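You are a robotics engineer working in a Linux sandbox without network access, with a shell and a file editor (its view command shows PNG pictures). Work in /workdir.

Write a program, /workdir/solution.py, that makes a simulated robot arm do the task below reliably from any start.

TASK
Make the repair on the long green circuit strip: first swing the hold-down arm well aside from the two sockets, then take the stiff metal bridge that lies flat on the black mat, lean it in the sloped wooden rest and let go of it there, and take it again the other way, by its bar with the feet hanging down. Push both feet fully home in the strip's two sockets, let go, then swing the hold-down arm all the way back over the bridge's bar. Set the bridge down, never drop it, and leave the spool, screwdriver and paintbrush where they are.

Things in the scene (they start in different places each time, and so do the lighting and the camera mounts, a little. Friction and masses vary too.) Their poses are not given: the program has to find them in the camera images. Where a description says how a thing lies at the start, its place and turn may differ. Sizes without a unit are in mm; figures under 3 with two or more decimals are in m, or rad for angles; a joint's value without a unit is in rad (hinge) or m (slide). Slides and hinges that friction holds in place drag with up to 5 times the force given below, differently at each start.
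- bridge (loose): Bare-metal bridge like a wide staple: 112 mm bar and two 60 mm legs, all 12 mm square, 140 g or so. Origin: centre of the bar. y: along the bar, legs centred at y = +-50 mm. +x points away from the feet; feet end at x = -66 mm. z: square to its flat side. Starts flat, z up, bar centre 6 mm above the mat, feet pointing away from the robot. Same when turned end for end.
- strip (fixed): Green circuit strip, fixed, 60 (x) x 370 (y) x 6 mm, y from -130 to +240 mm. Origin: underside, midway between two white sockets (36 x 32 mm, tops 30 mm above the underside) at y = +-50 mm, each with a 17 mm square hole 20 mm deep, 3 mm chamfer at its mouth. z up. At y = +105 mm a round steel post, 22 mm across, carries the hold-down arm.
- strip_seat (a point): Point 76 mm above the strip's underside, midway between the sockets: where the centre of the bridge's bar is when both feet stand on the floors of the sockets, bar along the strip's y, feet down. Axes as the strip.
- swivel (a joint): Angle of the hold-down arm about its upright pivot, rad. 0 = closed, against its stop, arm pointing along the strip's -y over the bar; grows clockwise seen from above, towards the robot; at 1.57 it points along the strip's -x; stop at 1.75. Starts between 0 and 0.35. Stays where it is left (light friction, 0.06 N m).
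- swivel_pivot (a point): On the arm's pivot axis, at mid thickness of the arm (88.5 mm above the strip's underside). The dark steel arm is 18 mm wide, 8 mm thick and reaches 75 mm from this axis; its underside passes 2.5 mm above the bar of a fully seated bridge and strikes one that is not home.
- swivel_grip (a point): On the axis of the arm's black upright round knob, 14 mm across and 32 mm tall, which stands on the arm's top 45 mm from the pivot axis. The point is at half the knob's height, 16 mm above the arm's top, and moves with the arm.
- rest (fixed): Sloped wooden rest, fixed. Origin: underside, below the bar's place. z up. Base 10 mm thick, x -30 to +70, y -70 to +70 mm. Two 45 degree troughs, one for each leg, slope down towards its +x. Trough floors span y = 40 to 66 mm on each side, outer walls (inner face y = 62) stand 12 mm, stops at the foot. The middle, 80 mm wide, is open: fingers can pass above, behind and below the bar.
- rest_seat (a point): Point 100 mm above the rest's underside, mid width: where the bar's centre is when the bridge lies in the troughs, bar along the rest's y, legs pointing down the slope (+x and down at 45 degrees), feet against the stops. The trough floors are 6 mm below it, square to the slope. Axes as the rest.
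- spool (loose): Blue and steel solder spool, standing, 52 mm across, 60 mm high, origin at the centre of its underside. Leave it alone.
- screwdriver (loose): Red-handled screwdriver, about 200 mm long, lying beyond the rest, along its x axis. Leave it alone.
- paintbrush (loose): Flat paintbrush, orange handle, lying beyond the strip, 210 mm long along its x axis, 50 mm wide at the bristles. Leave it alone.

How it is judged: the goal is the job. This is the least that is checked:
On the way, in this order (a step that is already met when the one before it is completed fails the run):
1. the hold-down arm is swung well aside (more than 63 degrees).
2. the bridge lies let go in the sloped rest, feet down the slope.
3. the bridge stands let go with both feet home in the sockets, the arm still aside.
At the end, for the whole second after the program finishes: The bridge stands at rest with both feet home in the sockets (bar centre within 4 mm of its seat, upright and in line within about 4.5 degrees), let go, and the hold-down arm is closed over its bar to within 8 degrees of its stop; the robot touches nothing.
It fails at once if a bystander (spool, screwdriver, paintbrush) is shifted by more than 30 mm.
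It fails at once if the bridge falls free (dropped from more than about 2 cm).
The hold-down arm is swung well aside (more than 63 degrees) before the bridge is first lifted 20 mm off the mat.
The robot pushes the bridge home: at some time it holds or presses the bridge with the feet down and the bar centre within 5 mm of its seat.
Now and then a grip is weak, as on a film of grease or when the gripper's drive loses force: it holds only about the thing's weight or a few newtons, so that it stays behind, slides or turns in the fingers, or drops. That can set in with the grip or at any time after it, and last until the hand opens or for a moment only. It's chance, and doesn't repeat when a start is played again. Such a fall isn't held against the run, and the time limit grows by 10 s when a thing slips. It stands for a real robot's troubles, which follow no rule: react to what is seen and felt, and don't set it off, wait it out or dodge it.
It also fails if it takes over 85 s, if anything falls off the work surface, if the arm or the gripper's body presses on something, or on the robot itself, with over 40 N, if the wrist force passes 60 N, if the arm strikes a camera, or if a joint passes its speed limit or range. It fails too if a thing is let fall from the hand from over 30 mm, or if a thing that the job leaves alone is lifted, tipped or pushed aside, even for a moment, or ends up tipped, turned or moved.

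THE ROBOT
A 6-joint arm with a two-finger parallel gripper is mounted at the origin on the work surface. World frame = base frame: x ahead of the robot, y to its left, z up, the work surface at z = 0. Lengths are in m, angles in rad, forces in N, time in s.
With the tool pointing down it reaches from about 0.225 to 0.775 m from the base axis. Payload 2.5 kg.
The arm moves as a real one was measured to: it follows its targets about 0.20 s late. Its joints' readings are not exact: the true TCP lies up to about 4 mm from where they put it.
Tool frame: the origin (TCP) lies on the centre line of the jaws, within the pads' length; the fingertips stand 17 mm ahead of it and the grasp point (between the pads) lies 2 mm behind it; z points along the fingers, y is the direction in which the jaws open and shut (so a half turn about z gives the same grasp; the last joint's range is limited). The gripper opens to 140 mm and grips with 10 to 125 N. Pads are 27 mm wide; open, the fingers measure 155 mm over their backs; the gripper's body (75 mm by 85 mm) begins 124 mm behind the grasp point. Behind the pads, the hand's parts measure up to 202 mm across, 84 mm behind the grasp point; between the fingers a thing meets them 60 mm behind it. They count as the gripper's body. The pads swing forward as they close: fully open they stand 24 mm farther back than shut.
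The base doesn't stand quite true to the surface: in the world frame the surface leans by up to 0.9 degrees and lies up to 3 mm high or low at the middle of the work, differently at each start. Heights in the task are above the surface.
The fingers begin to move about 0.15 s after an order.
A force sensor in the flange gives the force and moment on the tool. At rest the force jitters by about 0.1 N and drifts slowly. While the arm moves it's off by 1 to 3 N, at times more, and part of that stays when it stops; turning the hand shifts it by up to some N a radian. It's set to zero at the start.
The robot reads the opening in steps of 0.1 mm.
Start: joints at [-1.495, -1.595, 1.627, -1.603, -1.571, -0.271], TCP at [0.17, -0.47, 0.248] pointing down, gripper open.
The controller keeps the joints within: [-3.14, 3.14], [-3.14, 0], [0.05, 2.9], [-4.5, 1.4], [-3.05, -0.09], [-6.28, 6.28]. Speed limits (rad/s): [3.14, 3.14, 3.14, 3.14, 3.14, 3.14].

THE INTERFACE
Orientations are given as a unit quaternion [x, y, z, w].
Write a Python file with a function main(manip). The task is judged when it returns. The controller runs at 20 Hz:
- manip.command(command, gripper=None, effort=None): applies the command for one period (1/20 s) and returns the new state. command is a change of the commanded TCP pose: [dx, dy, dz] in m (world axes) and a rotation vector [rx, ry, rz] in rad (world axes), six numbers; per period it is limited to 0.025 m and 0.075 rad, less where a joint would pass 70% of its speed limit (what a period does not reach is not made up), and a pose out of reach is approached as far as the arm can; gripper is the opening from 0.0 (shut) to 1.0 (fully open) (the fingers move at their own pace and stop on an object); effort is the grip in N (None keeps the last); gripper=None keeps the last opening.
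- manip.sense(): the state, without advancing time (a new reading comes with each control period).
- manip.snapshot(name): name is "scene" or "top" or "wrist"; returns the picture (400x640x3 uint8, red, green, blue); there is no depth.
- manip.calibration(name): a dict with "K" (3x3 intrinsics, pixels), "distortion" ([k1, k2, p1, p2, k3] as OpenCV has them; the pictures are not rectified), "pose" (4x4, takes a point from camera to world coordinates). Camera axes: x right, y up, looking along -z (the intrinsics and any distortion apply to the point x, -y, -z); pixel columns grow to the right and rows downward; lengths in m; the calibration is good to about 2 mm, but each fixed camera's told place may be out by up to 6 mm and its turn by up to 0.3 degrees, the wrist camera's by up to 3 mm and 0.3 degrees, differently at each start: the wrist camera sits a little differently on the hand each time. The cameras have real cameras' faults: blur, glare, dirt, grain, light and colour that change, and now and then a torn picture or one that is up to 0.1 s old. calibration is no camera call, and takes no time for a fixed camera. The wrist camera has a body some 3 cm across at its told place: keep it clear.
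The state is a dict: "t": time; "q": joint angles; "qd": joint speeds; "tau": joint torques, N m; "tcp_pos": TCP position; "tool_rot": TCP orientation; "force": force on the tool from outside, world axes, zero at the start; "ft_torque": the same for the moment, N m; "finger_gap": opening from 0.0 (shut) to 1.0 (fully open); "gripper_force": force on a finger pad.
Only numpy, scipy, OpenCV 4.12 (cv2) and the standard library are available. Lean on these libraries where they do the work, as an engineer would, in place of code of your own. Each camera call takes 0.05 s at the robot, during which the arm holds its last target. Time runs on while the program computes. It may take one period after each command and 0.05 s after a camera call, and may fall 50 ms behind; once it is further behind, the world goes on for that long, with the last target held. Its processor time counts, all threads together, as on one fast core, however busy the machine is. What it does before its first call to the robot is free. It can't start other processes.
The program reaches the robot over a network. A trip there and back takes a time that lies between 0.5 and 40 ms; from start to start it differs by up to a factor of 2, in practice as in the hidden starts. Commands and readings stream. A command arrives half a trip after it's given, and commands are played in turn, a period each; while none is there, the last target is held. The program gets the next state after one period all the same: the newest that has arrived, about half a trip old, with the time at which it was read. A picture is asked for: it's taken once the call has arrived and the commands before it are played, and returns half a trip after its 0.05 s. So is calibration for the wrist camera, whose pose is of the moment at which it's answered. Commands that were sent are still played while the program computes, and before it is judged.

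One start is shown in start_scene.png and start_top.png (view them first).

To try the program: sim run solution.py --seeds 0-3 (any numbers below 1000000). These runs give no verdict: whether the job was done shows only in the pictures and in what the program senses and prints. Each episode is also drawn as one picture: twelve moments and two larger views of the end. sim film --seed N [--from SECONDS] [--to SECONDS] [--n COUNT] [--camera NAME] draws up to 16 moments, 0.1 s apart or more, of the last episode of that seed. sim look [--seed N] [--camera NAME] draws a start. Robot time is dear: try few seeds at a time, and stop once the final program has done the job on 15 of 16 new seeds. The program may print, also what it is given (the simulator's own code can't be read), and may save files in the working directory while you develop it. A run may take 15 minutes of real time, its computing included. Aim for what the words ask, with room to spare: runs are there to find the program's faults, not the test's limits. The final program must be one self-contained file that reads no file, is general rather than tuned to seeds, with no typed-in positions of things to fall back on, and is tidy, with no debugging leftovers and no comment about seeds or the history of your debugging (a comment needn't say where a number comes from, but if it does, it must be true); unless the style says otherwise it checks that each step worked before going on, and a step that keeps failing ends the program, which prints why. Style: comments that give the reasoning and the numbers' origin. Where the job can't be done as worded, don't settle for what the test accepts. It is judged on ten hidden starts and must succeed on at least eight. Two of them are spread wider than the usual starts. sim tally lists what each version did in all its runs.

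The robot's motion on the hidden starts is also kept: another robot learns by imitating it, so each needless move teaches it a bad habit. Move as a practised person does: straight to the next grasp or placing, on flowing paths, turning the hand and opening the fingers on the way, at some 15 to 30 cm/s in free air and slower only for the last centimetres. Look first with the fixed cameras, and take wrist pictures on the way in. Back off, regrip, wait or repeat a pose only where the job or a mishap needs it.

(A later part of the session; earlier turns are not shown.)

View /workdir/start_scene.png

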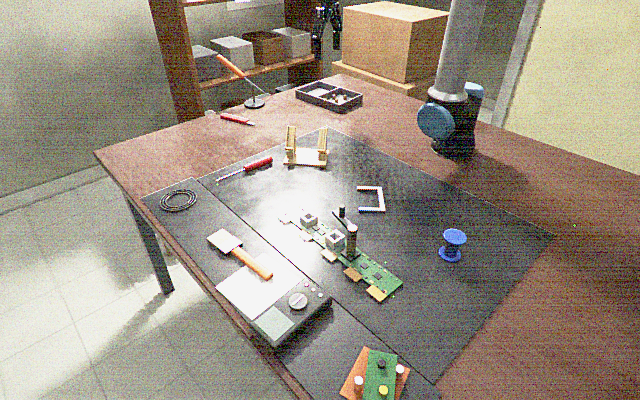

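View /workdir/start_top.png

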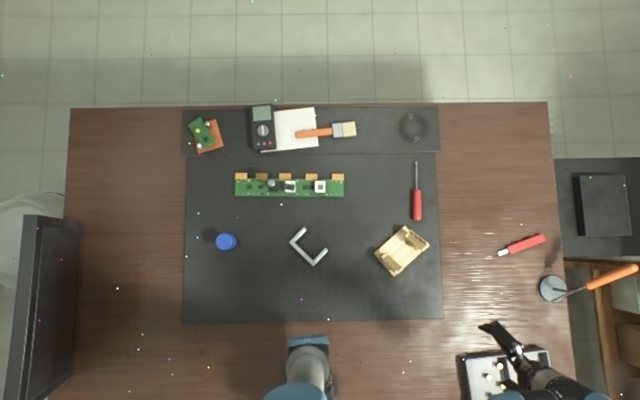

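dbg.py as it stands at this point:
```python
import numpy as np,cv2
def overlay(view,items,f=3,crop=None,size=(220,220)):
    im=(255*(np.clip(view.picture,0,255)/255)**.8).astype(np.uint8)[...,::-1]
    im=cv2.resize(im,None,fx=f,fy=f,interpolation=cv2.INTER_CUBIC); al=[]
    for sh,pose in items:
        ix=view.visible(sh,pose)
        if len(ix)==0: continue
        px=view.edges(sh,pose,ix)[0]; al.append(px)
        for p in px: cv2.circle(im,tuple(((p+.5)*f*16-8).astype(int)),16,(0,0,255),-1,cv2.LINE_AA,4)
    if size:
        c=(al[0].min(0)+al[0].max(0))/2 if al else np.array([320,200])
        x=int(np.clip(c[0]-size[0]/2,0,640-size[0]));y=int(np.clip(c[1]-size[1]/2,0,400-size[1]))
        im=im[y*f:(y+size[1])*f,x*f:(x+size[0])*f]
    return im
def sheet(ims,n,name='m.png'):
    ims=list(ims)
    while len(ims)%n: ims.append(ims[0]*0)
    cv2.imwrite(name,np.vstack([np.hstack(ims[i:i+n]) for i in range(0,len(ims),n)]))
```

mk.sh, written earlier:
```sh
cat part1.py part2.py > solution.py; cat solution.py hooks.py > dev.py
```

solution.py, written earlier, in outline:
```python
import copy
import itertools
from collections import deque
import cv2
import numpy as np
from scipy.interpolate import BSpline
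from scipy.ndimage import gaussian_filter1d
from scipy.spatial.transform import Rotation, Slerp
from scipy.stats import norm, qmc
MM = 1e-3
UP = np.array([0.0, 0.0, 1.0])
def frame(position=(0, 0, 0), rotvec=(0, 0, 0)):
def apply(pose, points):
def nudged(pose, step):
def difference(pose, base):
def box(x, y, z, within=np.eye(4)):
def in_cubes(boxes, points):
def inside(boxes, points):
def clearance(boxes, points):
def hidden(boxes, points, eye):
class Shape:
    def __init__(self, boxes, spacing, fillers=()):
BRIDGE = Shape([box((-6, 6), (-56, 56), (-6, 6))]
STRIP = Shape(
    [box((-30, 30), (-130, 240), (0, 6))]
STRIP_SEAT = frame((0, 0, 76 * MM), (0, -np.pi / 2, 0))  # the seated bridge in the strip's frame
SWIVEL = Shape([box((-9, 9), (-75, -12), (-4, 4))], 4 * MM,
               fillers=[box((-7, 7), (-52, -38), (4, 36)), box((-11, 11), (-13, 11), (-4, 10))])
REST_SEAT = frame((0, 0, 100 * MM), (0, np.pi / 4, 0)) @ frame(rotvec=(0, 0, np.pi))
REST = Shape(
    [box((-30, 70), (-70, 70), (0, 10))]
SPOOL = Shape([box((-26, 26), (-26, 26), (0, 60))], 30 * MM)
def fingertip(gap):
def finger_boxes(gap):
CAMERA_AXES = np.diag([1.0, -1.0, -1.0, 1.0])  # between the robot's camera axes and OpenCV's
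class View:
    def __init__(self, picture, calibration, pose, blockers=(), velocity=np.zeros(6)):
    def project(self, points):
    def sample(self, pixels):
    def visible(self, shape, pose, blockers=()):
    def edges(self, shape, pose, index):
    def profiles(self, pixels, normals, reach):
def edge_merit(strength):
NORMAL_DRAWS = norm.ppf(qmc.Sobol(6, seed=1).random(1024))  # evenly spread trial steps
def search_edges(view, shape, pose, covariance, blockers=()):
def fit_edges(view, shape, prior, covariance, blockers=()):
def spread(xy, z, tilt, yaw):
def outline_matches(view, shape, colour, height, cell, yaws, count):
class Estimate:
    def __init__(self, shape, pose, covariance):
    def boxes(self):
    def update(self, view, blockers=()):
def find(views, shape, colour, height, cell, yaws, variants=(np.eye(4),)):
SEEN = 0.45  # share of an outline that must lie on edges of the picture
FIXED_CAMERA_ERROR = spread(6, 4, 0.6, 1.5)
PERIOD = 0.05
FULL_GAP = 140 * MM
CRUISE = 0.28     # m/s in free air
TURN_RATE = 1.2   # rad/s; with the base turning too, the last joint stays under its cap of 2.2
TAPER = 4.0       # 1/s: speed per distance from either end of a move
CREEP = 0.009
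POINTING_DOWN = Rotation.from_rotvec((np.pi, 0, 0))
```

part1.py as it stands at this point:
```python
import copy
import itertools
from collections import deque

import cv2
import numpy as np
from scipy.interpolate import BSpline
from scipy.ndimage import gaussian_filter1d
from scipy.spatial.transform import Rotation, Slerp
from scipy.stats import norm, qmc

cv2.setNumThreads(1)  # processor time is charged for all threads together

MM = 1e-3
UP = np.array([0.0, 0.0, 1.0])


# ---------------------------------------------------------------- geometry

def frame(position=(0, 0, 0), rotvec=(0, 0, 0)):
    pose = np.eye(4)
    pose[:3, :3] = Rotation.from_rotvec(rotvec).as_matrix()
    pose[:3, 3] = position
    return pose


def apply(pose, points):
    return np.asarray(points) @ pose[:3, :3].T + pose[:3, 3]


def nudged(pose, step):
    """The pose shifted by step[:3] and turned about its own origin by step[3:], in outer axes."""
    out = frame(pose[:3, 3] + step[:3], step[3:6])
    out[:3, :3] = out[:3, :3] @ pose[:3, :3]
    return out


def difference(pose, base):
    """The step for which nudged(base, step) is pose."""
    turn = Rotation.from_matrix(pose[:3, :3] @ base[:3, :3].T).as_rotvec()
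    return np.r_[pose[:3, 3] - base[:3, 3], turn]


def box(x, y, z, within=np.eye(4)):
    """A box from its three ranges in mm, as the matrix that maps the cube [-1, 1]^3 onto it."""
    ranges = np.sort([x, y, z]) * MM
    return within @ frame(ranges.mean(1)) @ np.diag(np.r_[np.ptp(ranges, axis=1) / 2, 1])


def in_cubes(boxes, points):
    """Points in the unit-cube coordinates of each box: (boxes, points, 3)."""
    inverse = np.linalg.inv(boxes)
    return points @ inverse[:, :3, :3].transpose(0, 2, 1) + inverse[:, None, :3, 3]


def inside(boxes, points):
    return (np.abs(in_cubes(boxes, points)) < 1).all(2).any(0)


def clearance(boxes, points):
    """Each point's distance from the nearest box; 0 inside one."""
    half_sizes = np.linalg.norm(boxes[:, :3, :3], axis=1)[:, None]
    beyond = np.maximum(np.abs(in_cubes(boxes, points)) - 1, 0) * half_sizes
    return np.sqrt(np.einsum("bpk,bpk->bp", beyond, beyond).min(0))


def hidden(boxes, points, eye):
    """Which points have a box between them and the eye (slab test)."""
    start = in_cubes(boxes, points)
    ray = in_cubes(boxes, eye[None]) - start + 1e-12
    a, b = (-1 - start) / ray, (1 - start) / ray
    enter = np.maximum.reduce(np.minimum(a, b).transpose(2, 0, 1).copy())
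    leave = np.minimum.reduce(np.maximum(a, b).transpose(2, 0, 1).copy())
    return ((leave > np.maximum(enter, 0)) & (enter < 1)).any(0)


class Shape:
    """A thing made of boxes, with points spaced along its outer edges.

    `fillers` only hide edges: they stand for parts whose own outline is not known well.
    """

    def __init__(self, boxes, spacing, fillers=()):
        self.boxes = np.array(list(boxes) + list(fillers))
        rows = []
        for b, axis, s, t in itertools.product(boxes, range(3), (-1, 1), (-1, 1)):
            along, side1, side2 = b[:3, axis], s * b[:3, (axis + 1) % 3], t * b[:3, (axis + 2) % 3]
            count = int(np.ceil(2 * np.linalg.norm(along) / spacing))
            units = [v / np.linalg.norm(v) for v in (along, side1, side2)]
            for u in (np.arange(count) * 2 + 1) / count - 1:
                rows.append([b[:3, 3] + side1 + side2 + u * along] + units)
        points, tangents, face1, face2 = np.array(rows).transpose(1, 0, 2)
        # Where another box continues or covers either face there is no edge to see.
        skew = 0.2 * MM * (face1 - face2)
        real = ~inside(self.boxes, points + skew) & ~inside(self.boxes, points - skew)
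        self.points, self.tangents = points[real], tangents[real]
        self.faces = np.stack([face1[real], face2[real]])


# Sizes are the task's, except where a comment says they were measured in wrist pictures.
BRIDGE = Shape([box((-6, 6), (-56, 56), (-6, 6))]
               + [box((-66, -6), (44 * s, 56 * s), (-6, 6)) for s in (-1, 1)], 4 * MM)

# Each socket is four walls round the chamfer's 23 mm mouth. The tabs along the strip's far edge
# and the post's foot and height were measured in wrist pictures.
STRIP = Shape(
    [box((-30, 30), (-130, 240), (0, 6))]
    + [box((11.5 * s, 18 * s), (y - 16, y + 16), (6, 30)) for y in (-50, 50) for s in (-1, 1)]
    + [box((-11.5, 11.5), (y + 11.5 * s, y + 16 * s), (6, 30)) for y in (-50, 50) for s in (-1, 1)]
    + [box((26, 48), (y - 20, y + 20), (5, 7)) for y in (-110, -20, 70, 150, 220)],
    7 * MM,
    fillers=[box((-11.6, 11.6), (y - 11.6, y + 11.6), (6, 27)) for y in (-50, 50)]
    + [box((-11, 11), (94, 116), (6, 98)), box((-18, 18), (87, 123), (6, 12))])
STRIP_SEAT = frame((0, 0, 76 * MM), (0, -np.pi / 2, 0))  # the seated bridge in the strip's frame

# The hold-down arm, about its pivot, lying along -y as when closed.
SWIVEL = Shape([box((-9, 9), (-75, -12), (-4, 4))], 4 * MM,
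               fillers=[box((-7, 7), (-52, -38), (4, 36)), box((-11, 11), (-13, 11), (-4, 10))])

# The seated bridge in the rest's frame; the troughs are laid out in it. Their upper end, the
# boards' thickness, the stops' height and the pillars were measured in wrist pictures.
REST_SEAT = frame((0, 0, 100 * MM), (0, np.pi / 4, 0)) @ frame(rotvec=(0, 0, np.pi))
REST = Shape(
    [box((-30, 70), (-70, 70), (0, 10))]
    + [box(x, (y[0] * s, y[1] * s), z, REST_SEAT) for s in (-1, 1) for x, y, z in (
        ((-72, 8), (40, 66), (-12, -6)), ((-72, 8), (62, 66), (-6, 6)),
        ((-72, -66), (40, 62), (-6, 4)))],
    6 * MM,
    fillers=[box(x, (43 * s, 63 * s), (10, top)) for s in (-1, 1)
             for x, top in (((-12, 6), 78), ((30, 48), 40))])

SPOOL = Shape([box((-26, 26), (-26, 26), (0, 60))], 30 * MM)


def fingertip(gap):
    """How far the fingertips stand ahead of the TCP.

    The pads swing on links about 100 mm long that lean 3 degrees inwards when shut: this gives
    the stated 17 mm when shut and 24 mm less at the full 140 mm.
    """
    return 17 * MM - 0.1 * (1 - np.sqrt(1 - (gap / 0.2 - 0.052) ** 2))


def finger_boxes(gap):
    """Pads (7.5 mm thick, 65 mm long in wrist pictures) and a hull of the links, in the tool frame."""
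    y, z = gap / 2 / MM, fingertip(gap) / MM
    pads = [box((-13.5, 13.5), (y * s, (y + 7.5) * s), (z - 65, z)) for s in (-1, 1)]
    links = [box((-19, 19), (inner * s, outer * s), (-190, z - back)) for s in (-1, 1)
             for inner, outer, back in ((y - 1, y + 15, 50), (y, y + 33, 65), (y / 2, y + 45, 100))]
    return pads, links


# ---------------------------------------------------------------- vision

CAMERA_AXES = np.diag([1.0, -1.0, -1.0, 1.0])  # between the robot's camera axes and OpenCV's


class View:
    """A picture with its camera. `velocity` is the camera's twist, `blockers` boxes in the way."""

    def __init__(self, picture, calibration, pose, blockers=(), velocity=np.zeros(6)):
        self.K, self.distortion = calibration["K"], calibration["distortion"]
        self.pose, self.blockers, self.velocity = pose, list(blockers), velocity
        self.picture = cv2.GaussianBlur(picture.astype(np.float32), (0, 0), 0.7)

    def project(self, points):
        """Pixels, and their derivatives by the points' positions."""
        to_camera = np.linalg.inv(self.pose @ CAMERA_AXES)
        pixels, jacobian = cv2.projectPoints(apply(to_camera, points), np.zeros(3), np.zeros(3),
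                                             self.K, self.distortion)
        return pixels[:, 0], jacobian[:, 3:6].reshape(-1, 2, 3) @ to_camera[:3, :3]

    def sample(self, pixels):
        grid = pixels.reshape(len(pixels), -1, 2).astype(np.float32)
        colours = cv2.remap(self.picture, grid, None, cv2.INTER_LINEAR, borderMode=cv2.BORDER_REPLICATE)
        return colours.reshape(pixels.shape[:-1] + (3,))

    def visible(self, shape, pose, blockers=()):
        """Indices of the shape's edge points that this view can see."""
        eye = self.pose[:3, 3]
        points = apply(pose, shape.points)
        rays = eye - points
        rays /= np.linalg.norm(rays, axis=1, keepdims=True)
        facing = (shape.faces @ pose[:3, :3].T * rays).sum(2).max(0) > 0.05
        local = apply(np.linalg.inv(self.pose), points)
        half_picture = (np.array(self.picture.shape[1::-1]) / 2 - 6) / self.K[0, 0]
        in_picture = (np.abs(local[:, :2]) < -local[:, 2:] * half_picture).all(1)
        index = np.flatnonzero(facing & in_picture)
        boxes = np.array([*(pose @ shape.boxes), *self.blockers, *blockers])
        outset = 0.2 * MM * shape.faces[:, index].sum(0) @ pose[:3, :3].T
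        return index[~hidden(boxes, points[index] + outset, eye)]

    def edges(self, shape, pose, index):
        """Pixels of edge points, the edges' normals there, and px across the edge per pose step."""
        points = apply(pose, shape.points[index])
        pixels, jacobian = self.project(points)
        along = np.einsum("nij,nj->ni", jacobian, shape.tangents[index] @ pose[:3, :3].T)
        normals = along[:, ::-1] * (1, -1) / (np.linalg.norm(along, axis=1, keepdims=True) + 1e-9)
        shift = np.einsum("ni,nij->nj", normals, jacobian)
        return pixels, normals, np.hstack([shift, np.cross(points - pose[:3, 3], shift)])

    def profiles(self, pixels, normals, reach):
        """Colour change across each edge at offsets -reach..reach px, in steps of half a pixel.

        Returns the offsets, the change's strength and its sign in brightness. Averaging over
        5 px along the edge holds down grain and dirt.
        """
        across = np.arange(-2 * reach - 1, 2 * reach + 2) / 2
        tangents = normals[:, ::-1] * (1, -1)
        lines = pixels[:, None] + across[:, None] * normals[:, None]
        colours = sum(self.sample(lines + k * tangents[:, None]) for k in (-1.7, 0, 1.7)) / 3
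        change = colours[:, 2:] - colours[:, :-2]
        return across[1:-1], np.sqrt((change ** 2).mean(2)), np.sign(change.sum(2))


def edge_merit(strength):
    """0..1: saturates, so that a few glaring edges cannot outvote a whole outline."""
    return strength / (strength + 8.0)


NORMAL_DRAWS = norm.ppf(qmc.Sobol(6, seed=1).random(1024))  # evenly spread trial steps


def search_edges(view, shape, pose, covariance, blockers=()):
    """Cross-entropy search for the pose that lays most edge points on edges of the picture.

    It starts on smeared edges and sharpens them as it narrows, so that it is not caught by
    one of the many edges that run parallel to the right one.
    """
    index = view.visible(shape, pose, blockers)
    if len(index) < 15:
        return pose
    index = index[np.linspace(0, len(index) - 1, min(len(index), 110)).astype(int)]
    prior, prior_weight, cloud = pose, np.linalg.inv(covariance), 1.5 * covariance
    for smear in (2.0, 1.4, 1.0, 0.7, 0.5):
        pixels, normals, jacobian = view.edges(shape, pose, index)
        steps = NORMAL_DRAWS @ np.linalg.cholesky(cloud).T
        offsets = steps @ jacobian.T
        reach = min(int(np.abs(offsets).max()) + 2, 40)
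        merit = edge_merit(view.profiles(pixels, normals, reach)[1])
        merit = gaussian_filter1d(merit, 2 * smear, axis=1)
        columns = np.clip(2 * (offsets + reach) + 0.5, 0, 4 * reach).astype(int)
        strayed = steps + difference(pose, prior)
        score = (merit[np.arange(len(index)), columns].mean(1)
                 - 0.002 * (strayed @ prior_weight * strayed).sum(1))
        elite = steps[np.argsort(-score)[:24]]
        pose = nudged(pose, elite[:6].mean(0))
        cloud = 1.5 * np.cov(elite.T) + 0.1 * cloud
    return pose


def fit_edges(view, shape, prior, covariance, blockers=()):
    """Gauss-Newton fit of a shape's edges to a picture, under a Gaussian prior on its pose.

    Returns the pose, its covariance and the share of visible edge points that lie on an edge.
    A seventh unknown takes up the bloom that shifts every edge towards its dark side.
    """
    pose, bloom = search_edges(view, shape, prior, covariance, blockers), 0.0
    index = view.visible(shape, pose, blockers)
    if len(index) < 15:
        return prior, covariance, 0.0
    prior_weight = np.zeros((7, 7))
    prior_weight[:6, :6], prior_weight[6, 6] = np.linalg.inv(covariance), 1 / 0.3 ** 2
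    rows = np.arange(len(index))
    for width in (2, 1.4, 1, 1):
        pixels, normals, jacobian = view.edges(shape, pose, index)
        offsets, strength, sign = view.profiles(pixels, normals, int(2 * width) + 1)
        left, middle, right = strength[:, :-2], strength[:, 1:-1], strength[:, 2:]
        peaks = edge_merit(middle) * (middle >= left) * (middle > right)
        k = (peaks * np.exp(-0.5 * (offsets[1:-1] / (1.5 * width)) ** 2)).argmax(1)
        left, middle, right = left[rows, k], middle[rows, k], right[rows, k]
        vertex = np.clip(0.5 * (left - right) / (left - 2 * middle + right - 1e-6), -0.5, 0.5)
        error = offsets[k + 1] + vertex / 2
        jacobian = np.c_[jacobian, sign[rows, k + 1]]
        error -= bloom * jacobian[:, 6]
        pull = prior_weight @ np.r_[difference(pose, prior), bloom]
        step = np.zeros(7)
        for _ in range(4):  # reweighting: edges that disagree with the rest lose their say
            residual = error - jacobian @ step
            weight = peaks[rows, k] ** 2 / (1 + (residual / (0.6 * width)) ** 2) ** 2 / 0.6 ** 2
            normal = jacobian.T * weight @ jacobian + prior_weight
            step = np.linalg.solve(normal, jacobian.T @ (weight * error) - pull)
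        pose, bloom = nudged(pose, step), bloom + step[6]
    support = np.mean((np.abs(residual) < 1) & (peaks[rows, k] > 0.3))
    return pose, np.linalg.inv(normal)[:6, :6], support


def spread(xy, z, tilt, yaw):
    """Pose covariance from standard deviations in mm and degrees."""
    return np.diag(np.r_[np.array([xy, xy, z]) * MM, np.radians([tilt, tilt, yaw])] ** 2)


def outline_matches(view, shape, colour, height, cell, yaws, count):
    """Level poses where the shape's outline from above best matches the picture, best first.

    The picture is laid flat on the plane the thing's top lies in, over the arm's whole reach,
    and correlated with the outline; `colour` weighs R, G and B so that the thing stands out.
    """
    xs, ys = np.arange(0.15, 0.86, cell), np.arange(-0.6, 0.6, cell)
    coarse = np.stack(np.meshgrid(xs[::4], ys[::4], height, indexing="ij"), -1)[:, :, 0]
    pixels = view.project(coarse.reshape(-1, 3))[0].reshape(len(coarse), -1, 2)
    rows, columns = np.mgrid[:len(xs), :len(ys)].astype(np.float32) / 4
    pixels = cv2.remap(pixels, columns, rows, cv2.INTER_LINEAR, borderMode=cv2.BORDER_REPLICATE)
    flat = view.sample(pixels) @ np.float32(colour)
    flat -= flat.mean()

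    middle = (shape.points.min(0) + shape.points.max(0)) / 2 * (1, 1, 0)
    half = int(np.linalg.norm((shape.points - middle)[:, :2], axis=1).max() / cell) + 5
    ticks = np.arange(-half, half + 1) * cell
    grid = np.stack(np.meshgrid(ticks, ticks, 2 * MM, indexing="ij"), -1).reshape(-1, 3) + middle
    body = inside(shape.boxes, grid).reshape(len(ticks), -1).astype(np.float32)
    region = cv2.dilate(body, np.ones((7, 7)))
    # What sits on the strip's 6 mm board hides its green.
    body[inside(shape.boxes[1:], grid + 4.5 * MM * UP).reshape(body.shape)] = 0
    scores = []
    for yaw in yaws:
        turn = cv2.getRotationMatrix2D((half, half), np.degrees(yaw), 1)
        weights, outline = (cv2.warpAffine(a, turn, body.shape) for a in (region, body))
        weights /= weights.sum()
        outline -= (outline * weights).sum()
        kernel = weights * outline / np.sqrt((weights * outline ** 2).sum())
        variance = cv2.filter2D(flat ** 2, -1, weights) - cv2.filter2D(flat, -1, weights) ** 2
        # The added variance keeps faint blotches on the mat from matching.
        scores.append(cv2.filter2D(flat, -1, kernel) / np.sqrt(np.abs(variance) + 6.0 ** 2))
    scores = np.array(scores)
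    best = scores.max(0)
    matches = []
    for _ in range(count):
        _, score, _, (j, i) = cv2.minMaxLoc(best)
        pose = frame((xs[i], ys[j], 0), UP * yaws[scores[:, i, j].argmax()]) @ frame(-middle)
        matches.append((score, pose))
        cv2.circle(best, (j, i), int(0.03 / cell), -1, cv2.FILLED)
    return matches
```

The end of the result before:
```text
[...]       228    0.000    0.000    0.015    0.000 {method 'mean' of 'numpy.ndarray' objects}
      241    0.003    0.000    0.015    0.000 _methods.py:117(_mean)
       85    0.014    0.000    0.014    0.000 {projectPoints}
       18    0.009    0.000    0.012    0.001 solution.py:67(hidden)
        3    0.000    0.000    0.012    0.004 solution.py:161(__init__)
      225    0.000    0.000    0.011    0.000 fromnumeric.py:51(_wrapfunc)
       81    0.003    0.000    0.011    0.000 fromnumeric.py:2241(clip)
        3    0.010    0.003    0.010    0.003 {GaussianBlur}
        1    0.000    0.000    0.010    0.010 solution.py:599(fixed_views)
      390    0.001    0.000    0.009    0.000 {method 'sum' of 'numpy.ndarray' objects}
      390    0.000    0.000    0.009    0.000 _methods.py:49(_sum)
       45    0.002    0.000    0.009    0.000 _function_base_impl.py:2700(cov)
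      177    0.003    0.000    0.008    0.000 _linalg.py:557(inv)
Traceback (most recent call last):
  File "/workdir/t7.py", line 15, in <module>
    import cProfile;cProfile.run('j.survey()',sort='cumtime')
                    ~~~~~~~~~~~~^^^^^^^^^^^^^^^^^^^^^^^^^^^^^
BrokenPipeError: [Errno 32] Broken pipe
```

```bash
cd /workdir; python3 - <<'E'
s=open('part1.py').read()
s=s.replace("STRIP_SEAT = frame((0, 0, 76 * MM), (0, -np.pi / 2, 0))  # the seated bridge in the strip's frame","# The seated bridge in the strip's frame, the way round that keeps the camera away from the post.\nSTRIP_SEAT = frame((0, 0, 76 * MM), (0, -np.pi / 2, 0)) @ frame(rotvec=(np.pi, 0, 0))")
open('part1.py','w').write(s)
E
cat > an.py <<'E'
from solution import *
import solution as S
from dbg import *
import pickle,sys,glob,os
np.set_printoptions(precision=1,suppress=True,linewidth=220,sign=' ',floatmode='fixed')
f=sys.argv[1] if len(sys.argv)>1 and sys.argv[1]!='-' else max(glob.glob('data/r_*'),key=os.path.getmtime)
D=pickle.load(open(f,'rb')); mode=sys.argv[2] if len(sys.argv)>2 else 'f'
print(f,D['marks'])
if 'f' in mode:
    ims=[]
    for x in D['fits']:
        p,C,su=x['res']
        print('%5.2f %-6s %-10s'%(x['t'],x['name'],x['by'][:10]),'pos',p[:3,3]*1e3,'d',difference(p,x['prior'])*1e3,'sd',np.sqrt(np.diag(C))[:3]*1e3,'su %.2f'%su,'v',x['vel'][:3]*1e3)
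        if x['by']in('find','<listcomp>') and 'a' not in mode: continue
        v=View(x['raw'],{'K':x['K'],'distortion':x['dist']},x['pose'],x['blk'])
        if x['name']=='HAND':
            pads,links=finger_boxes(.14);sh=Shape(pads,3*MM,links)
        else: sh=getattr(S,x['name'])
        im=overlay(v,[(sh,p)],f=2,size=(260 if x['name']=='HAND' else 260,260))[:,60:460].copy() if x['name']!='HAND' else cv2.resize(overlay(v,[(sh,p)],f=2,size=(300,390)),(400,520))
        cv2.putText(im,'%.1f %s %.2f'%(x['t'],x['name'],su),(3,16),0,.55,(0,255,255),1); ims.append(im)
    sheet(ims[:20],5)
    if len(ims)>20: sheet(ims[20:40],5,'m2.png')
if 's' in mode:
    a,b=float(sys.argv[3]),float(sys.argv[4]);pr=None
    for s,c,g,e in D['steps']:
        if a<=s['t']<=b and pr: print('%.2f'%s['t'],s['tcp_pos']*1e3,'v %3.0f'%(np.linalg.norm(s['tcp_pos']-pr['tcp_pos'])/(s['t']-pr['t']+1e-9)*1e3),'F',s['force'],'M',s['ft_torque']*100,'gap %.1f/%.0f'%(s['finger_gap']*140,g*140),'gf %.1f'%s['gripper_force'])
        pr=s
if 'p' in mode:
    st=[s for s,*_ in D['steps']];t=np.array([s['t'] for s in st]);P=np.array([s['tcp_pos'] for s in st]);R=Rotation.from_quat([s['tool_rot'] for s in st])
    dt=np.maximum(np.diff(t),1e-3);v=np.linalg.norm(np.diff(P,axis=0),axis=1)/dt;w=(R[1:]*R[:-1].inv()).magnitude()/dt
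    F=np.array([s['force'] for s in st]);W=1800;im=np.full((1000,W,3),255,np.uint8);X=lambda t_:t_/t[-1]*(W-20)
    def pl(tt,y,y0,k,c): cv2.polylines(im,[np.c_[X(tt),y0-y*k].astype(np.int32)],False,c,1,cv2.LINE_AA);cv2.line(im,(0,y0),(W,y0),(180,)*3)
    for k in range(int(t[-1])+1): cv2.line(im,(int(X(k)),0),(int(X(k)),1000),(230,)*3);cv2.putText(im,str(k),(int(X(k)),12),0,.4,(0,0,0))
    pl(t[1:],v,330,1000,(0,0,0));pl(t[1:],w,330,150,(200,100,0));pl(t,P[:,2],590,1000,(0,0,0))
    for k,c in enumerate([(0,0,255),(0,160,0),(255,0,0)]): pl(t,F[:,k],730,4,c)
    pl(t,np.array([s['finger_gap']*140 for s in st]),990,2,(0,0,0));pl(t,np.array([s['gripper_force'] for s in st]),990,3,(0,0,255))
    cv2.imwrite('p.png',im)
E
sh mk.sh; sim run dev.py --seeds 1; python3 an.py - fp
```

View /workdir/m.png

View /workdir/p.png

```text
seed 1: ran (10.82 s, 0.26 s of it while the program computed)
  peaks (forces smoothed over 0.04 s; joint_speed as a share of its limit): {'wrist_N': 7.71, 'joint_speed': 0.42}
  printed:
    Stopped: the fingers did not close on the bar.
    data/r_2141111.pkl survey@0.0 swing_aside@0.6 pick_flat@6.7
seed 1 drawn, picture: /workdir/pics/film_5_1.png
1 run
data/r_2141111.pkl [('survey', 0.025), ('swing_aside', 0.55), ('pick_flat', 6.7417)]
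 0.28 STRIP  find       pos [591.8 185.9  -0.1] d [ 0.1  4.7 -0.1  0.5  0.1  5.9] sd [ 0.3  0.5  1.7] su 0.89 v [ 0.0  0.0  0.0]
 0.28 STRIP  find       pos [598.0 173.8  -0.5] d [ 6.3 -7.4 -0.5 -0.5  4.4  8.0] sd [ 0.7  0.4  0.9] su 0.91 v [ 0.0  0.0  0.0]
 0.34 REST   find       pos [ 486.4 -263.4    0.5] d [-1.2  0.5  0.5  2.9  2.1 61.5] sd [ 0.4  0.5  1.9] su 0.78 v [ 0.0  0.0  0.0]
 0.34 REST   find       pos [ 493.3 -274.8    1.0] d [  5.7 -10.9   1.0   1.4   3.6  60.1] sd [ 1.5  1.8  1.4] su 0.79 v [ 0.0  0.0  0.0]
 0.34 REST   find       pos [ 510.9 -232.0   -0.1] d [-3.5  2.2 -0.1  0.6  0.4 57.4] sd [ 0.4  0.5  1.9] su 0.69 v [ 0.0  0.0  0.0]
 0.34 REST   find       pos [ 518.5 -243.0    1.0] d [ 4.1 -8.9  1.0 -0.1  2.8 62.3] sd [ 1.6  2.0  1.6] su 0.76 v [ 0.0  0.0  0.0]
 0.46 BRIDGE find       pos [ 462.2   86.8    6.2] d [ -0.8  -5.0   0.2   0.7  -0.0 136.1] sd [ 0.4  0.4  1.9] su 1.00 v [ 0.0  0.0  0.0]
 0.46 BRIDGE find       pos [ 469.3   76.0    6.3] d [  6.3 -15.7   0.3   2.1   1.0 131.5] sd [ 1.8  1.3  1.7] su 0.84 v [ 0.0  0.0  0.0]
 0.55 HAND   calibrate_ pos [-2.0 -1.4 -0.3] d [-2.0 -1.4 -0.3  2.7 -0.2 -3.1] sd [ 0.2  0.2  0.6] su 0.52 v [ 0.0  0.0  0.0]
 3.84 STRIP  update     pos [597.4 173.5  -3.2] d [  5.6 -12.4  -3.0   1.6   2.0  12.3] sd [ 0.2  0.2  0.7] su 0.90 v [125.2 235.9 -56.7]
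 3.89 SWIVEL see_strip  pos [ 579.6  279.9   84.8] d [ 0.0  0.0  0.0  0.0  0.0  0.0] sd [ 0.5  0.5  0.5] su 0.00 v [125.2 235.9 -56.7]
 4.29 STRIP  update     pos [598.1 174.1  -0.6] d [-1.3 -2.9  3.4  1.2  1.9 -6.0] sd [ 0.1  0.1  0.5] su 0.86 v [  61.0   89.1 -102.5]
 4.34 SWIVEL see_strip  pos [ 580.1  279.3   85.2] d [-0.2 -0.5 -0.1  0.0 -0.0 63.1] sd [ 0.4  0.3  0.5] su 0.86 v [  61.0   89.1 -102.5]
 8.04 BRIDGE update     pos [ 468.7   75.8   11.9] d [  6.5 -11.0   5.7   3.0   4.6  -0.5] sd [ 0.1  0.1  0.7] su 0.76 v [ -21.4 -229.0 -151.2]
 8.38 BRIDGE update     pos [ 468.9   76.8   11.0] d [ 0.2  0.8 -1.0  3.4  2.0 -3.5] sd [ 0.1  0.1  0.6] su 0.98 v [  -0.6  -55.8 -102.3]
```

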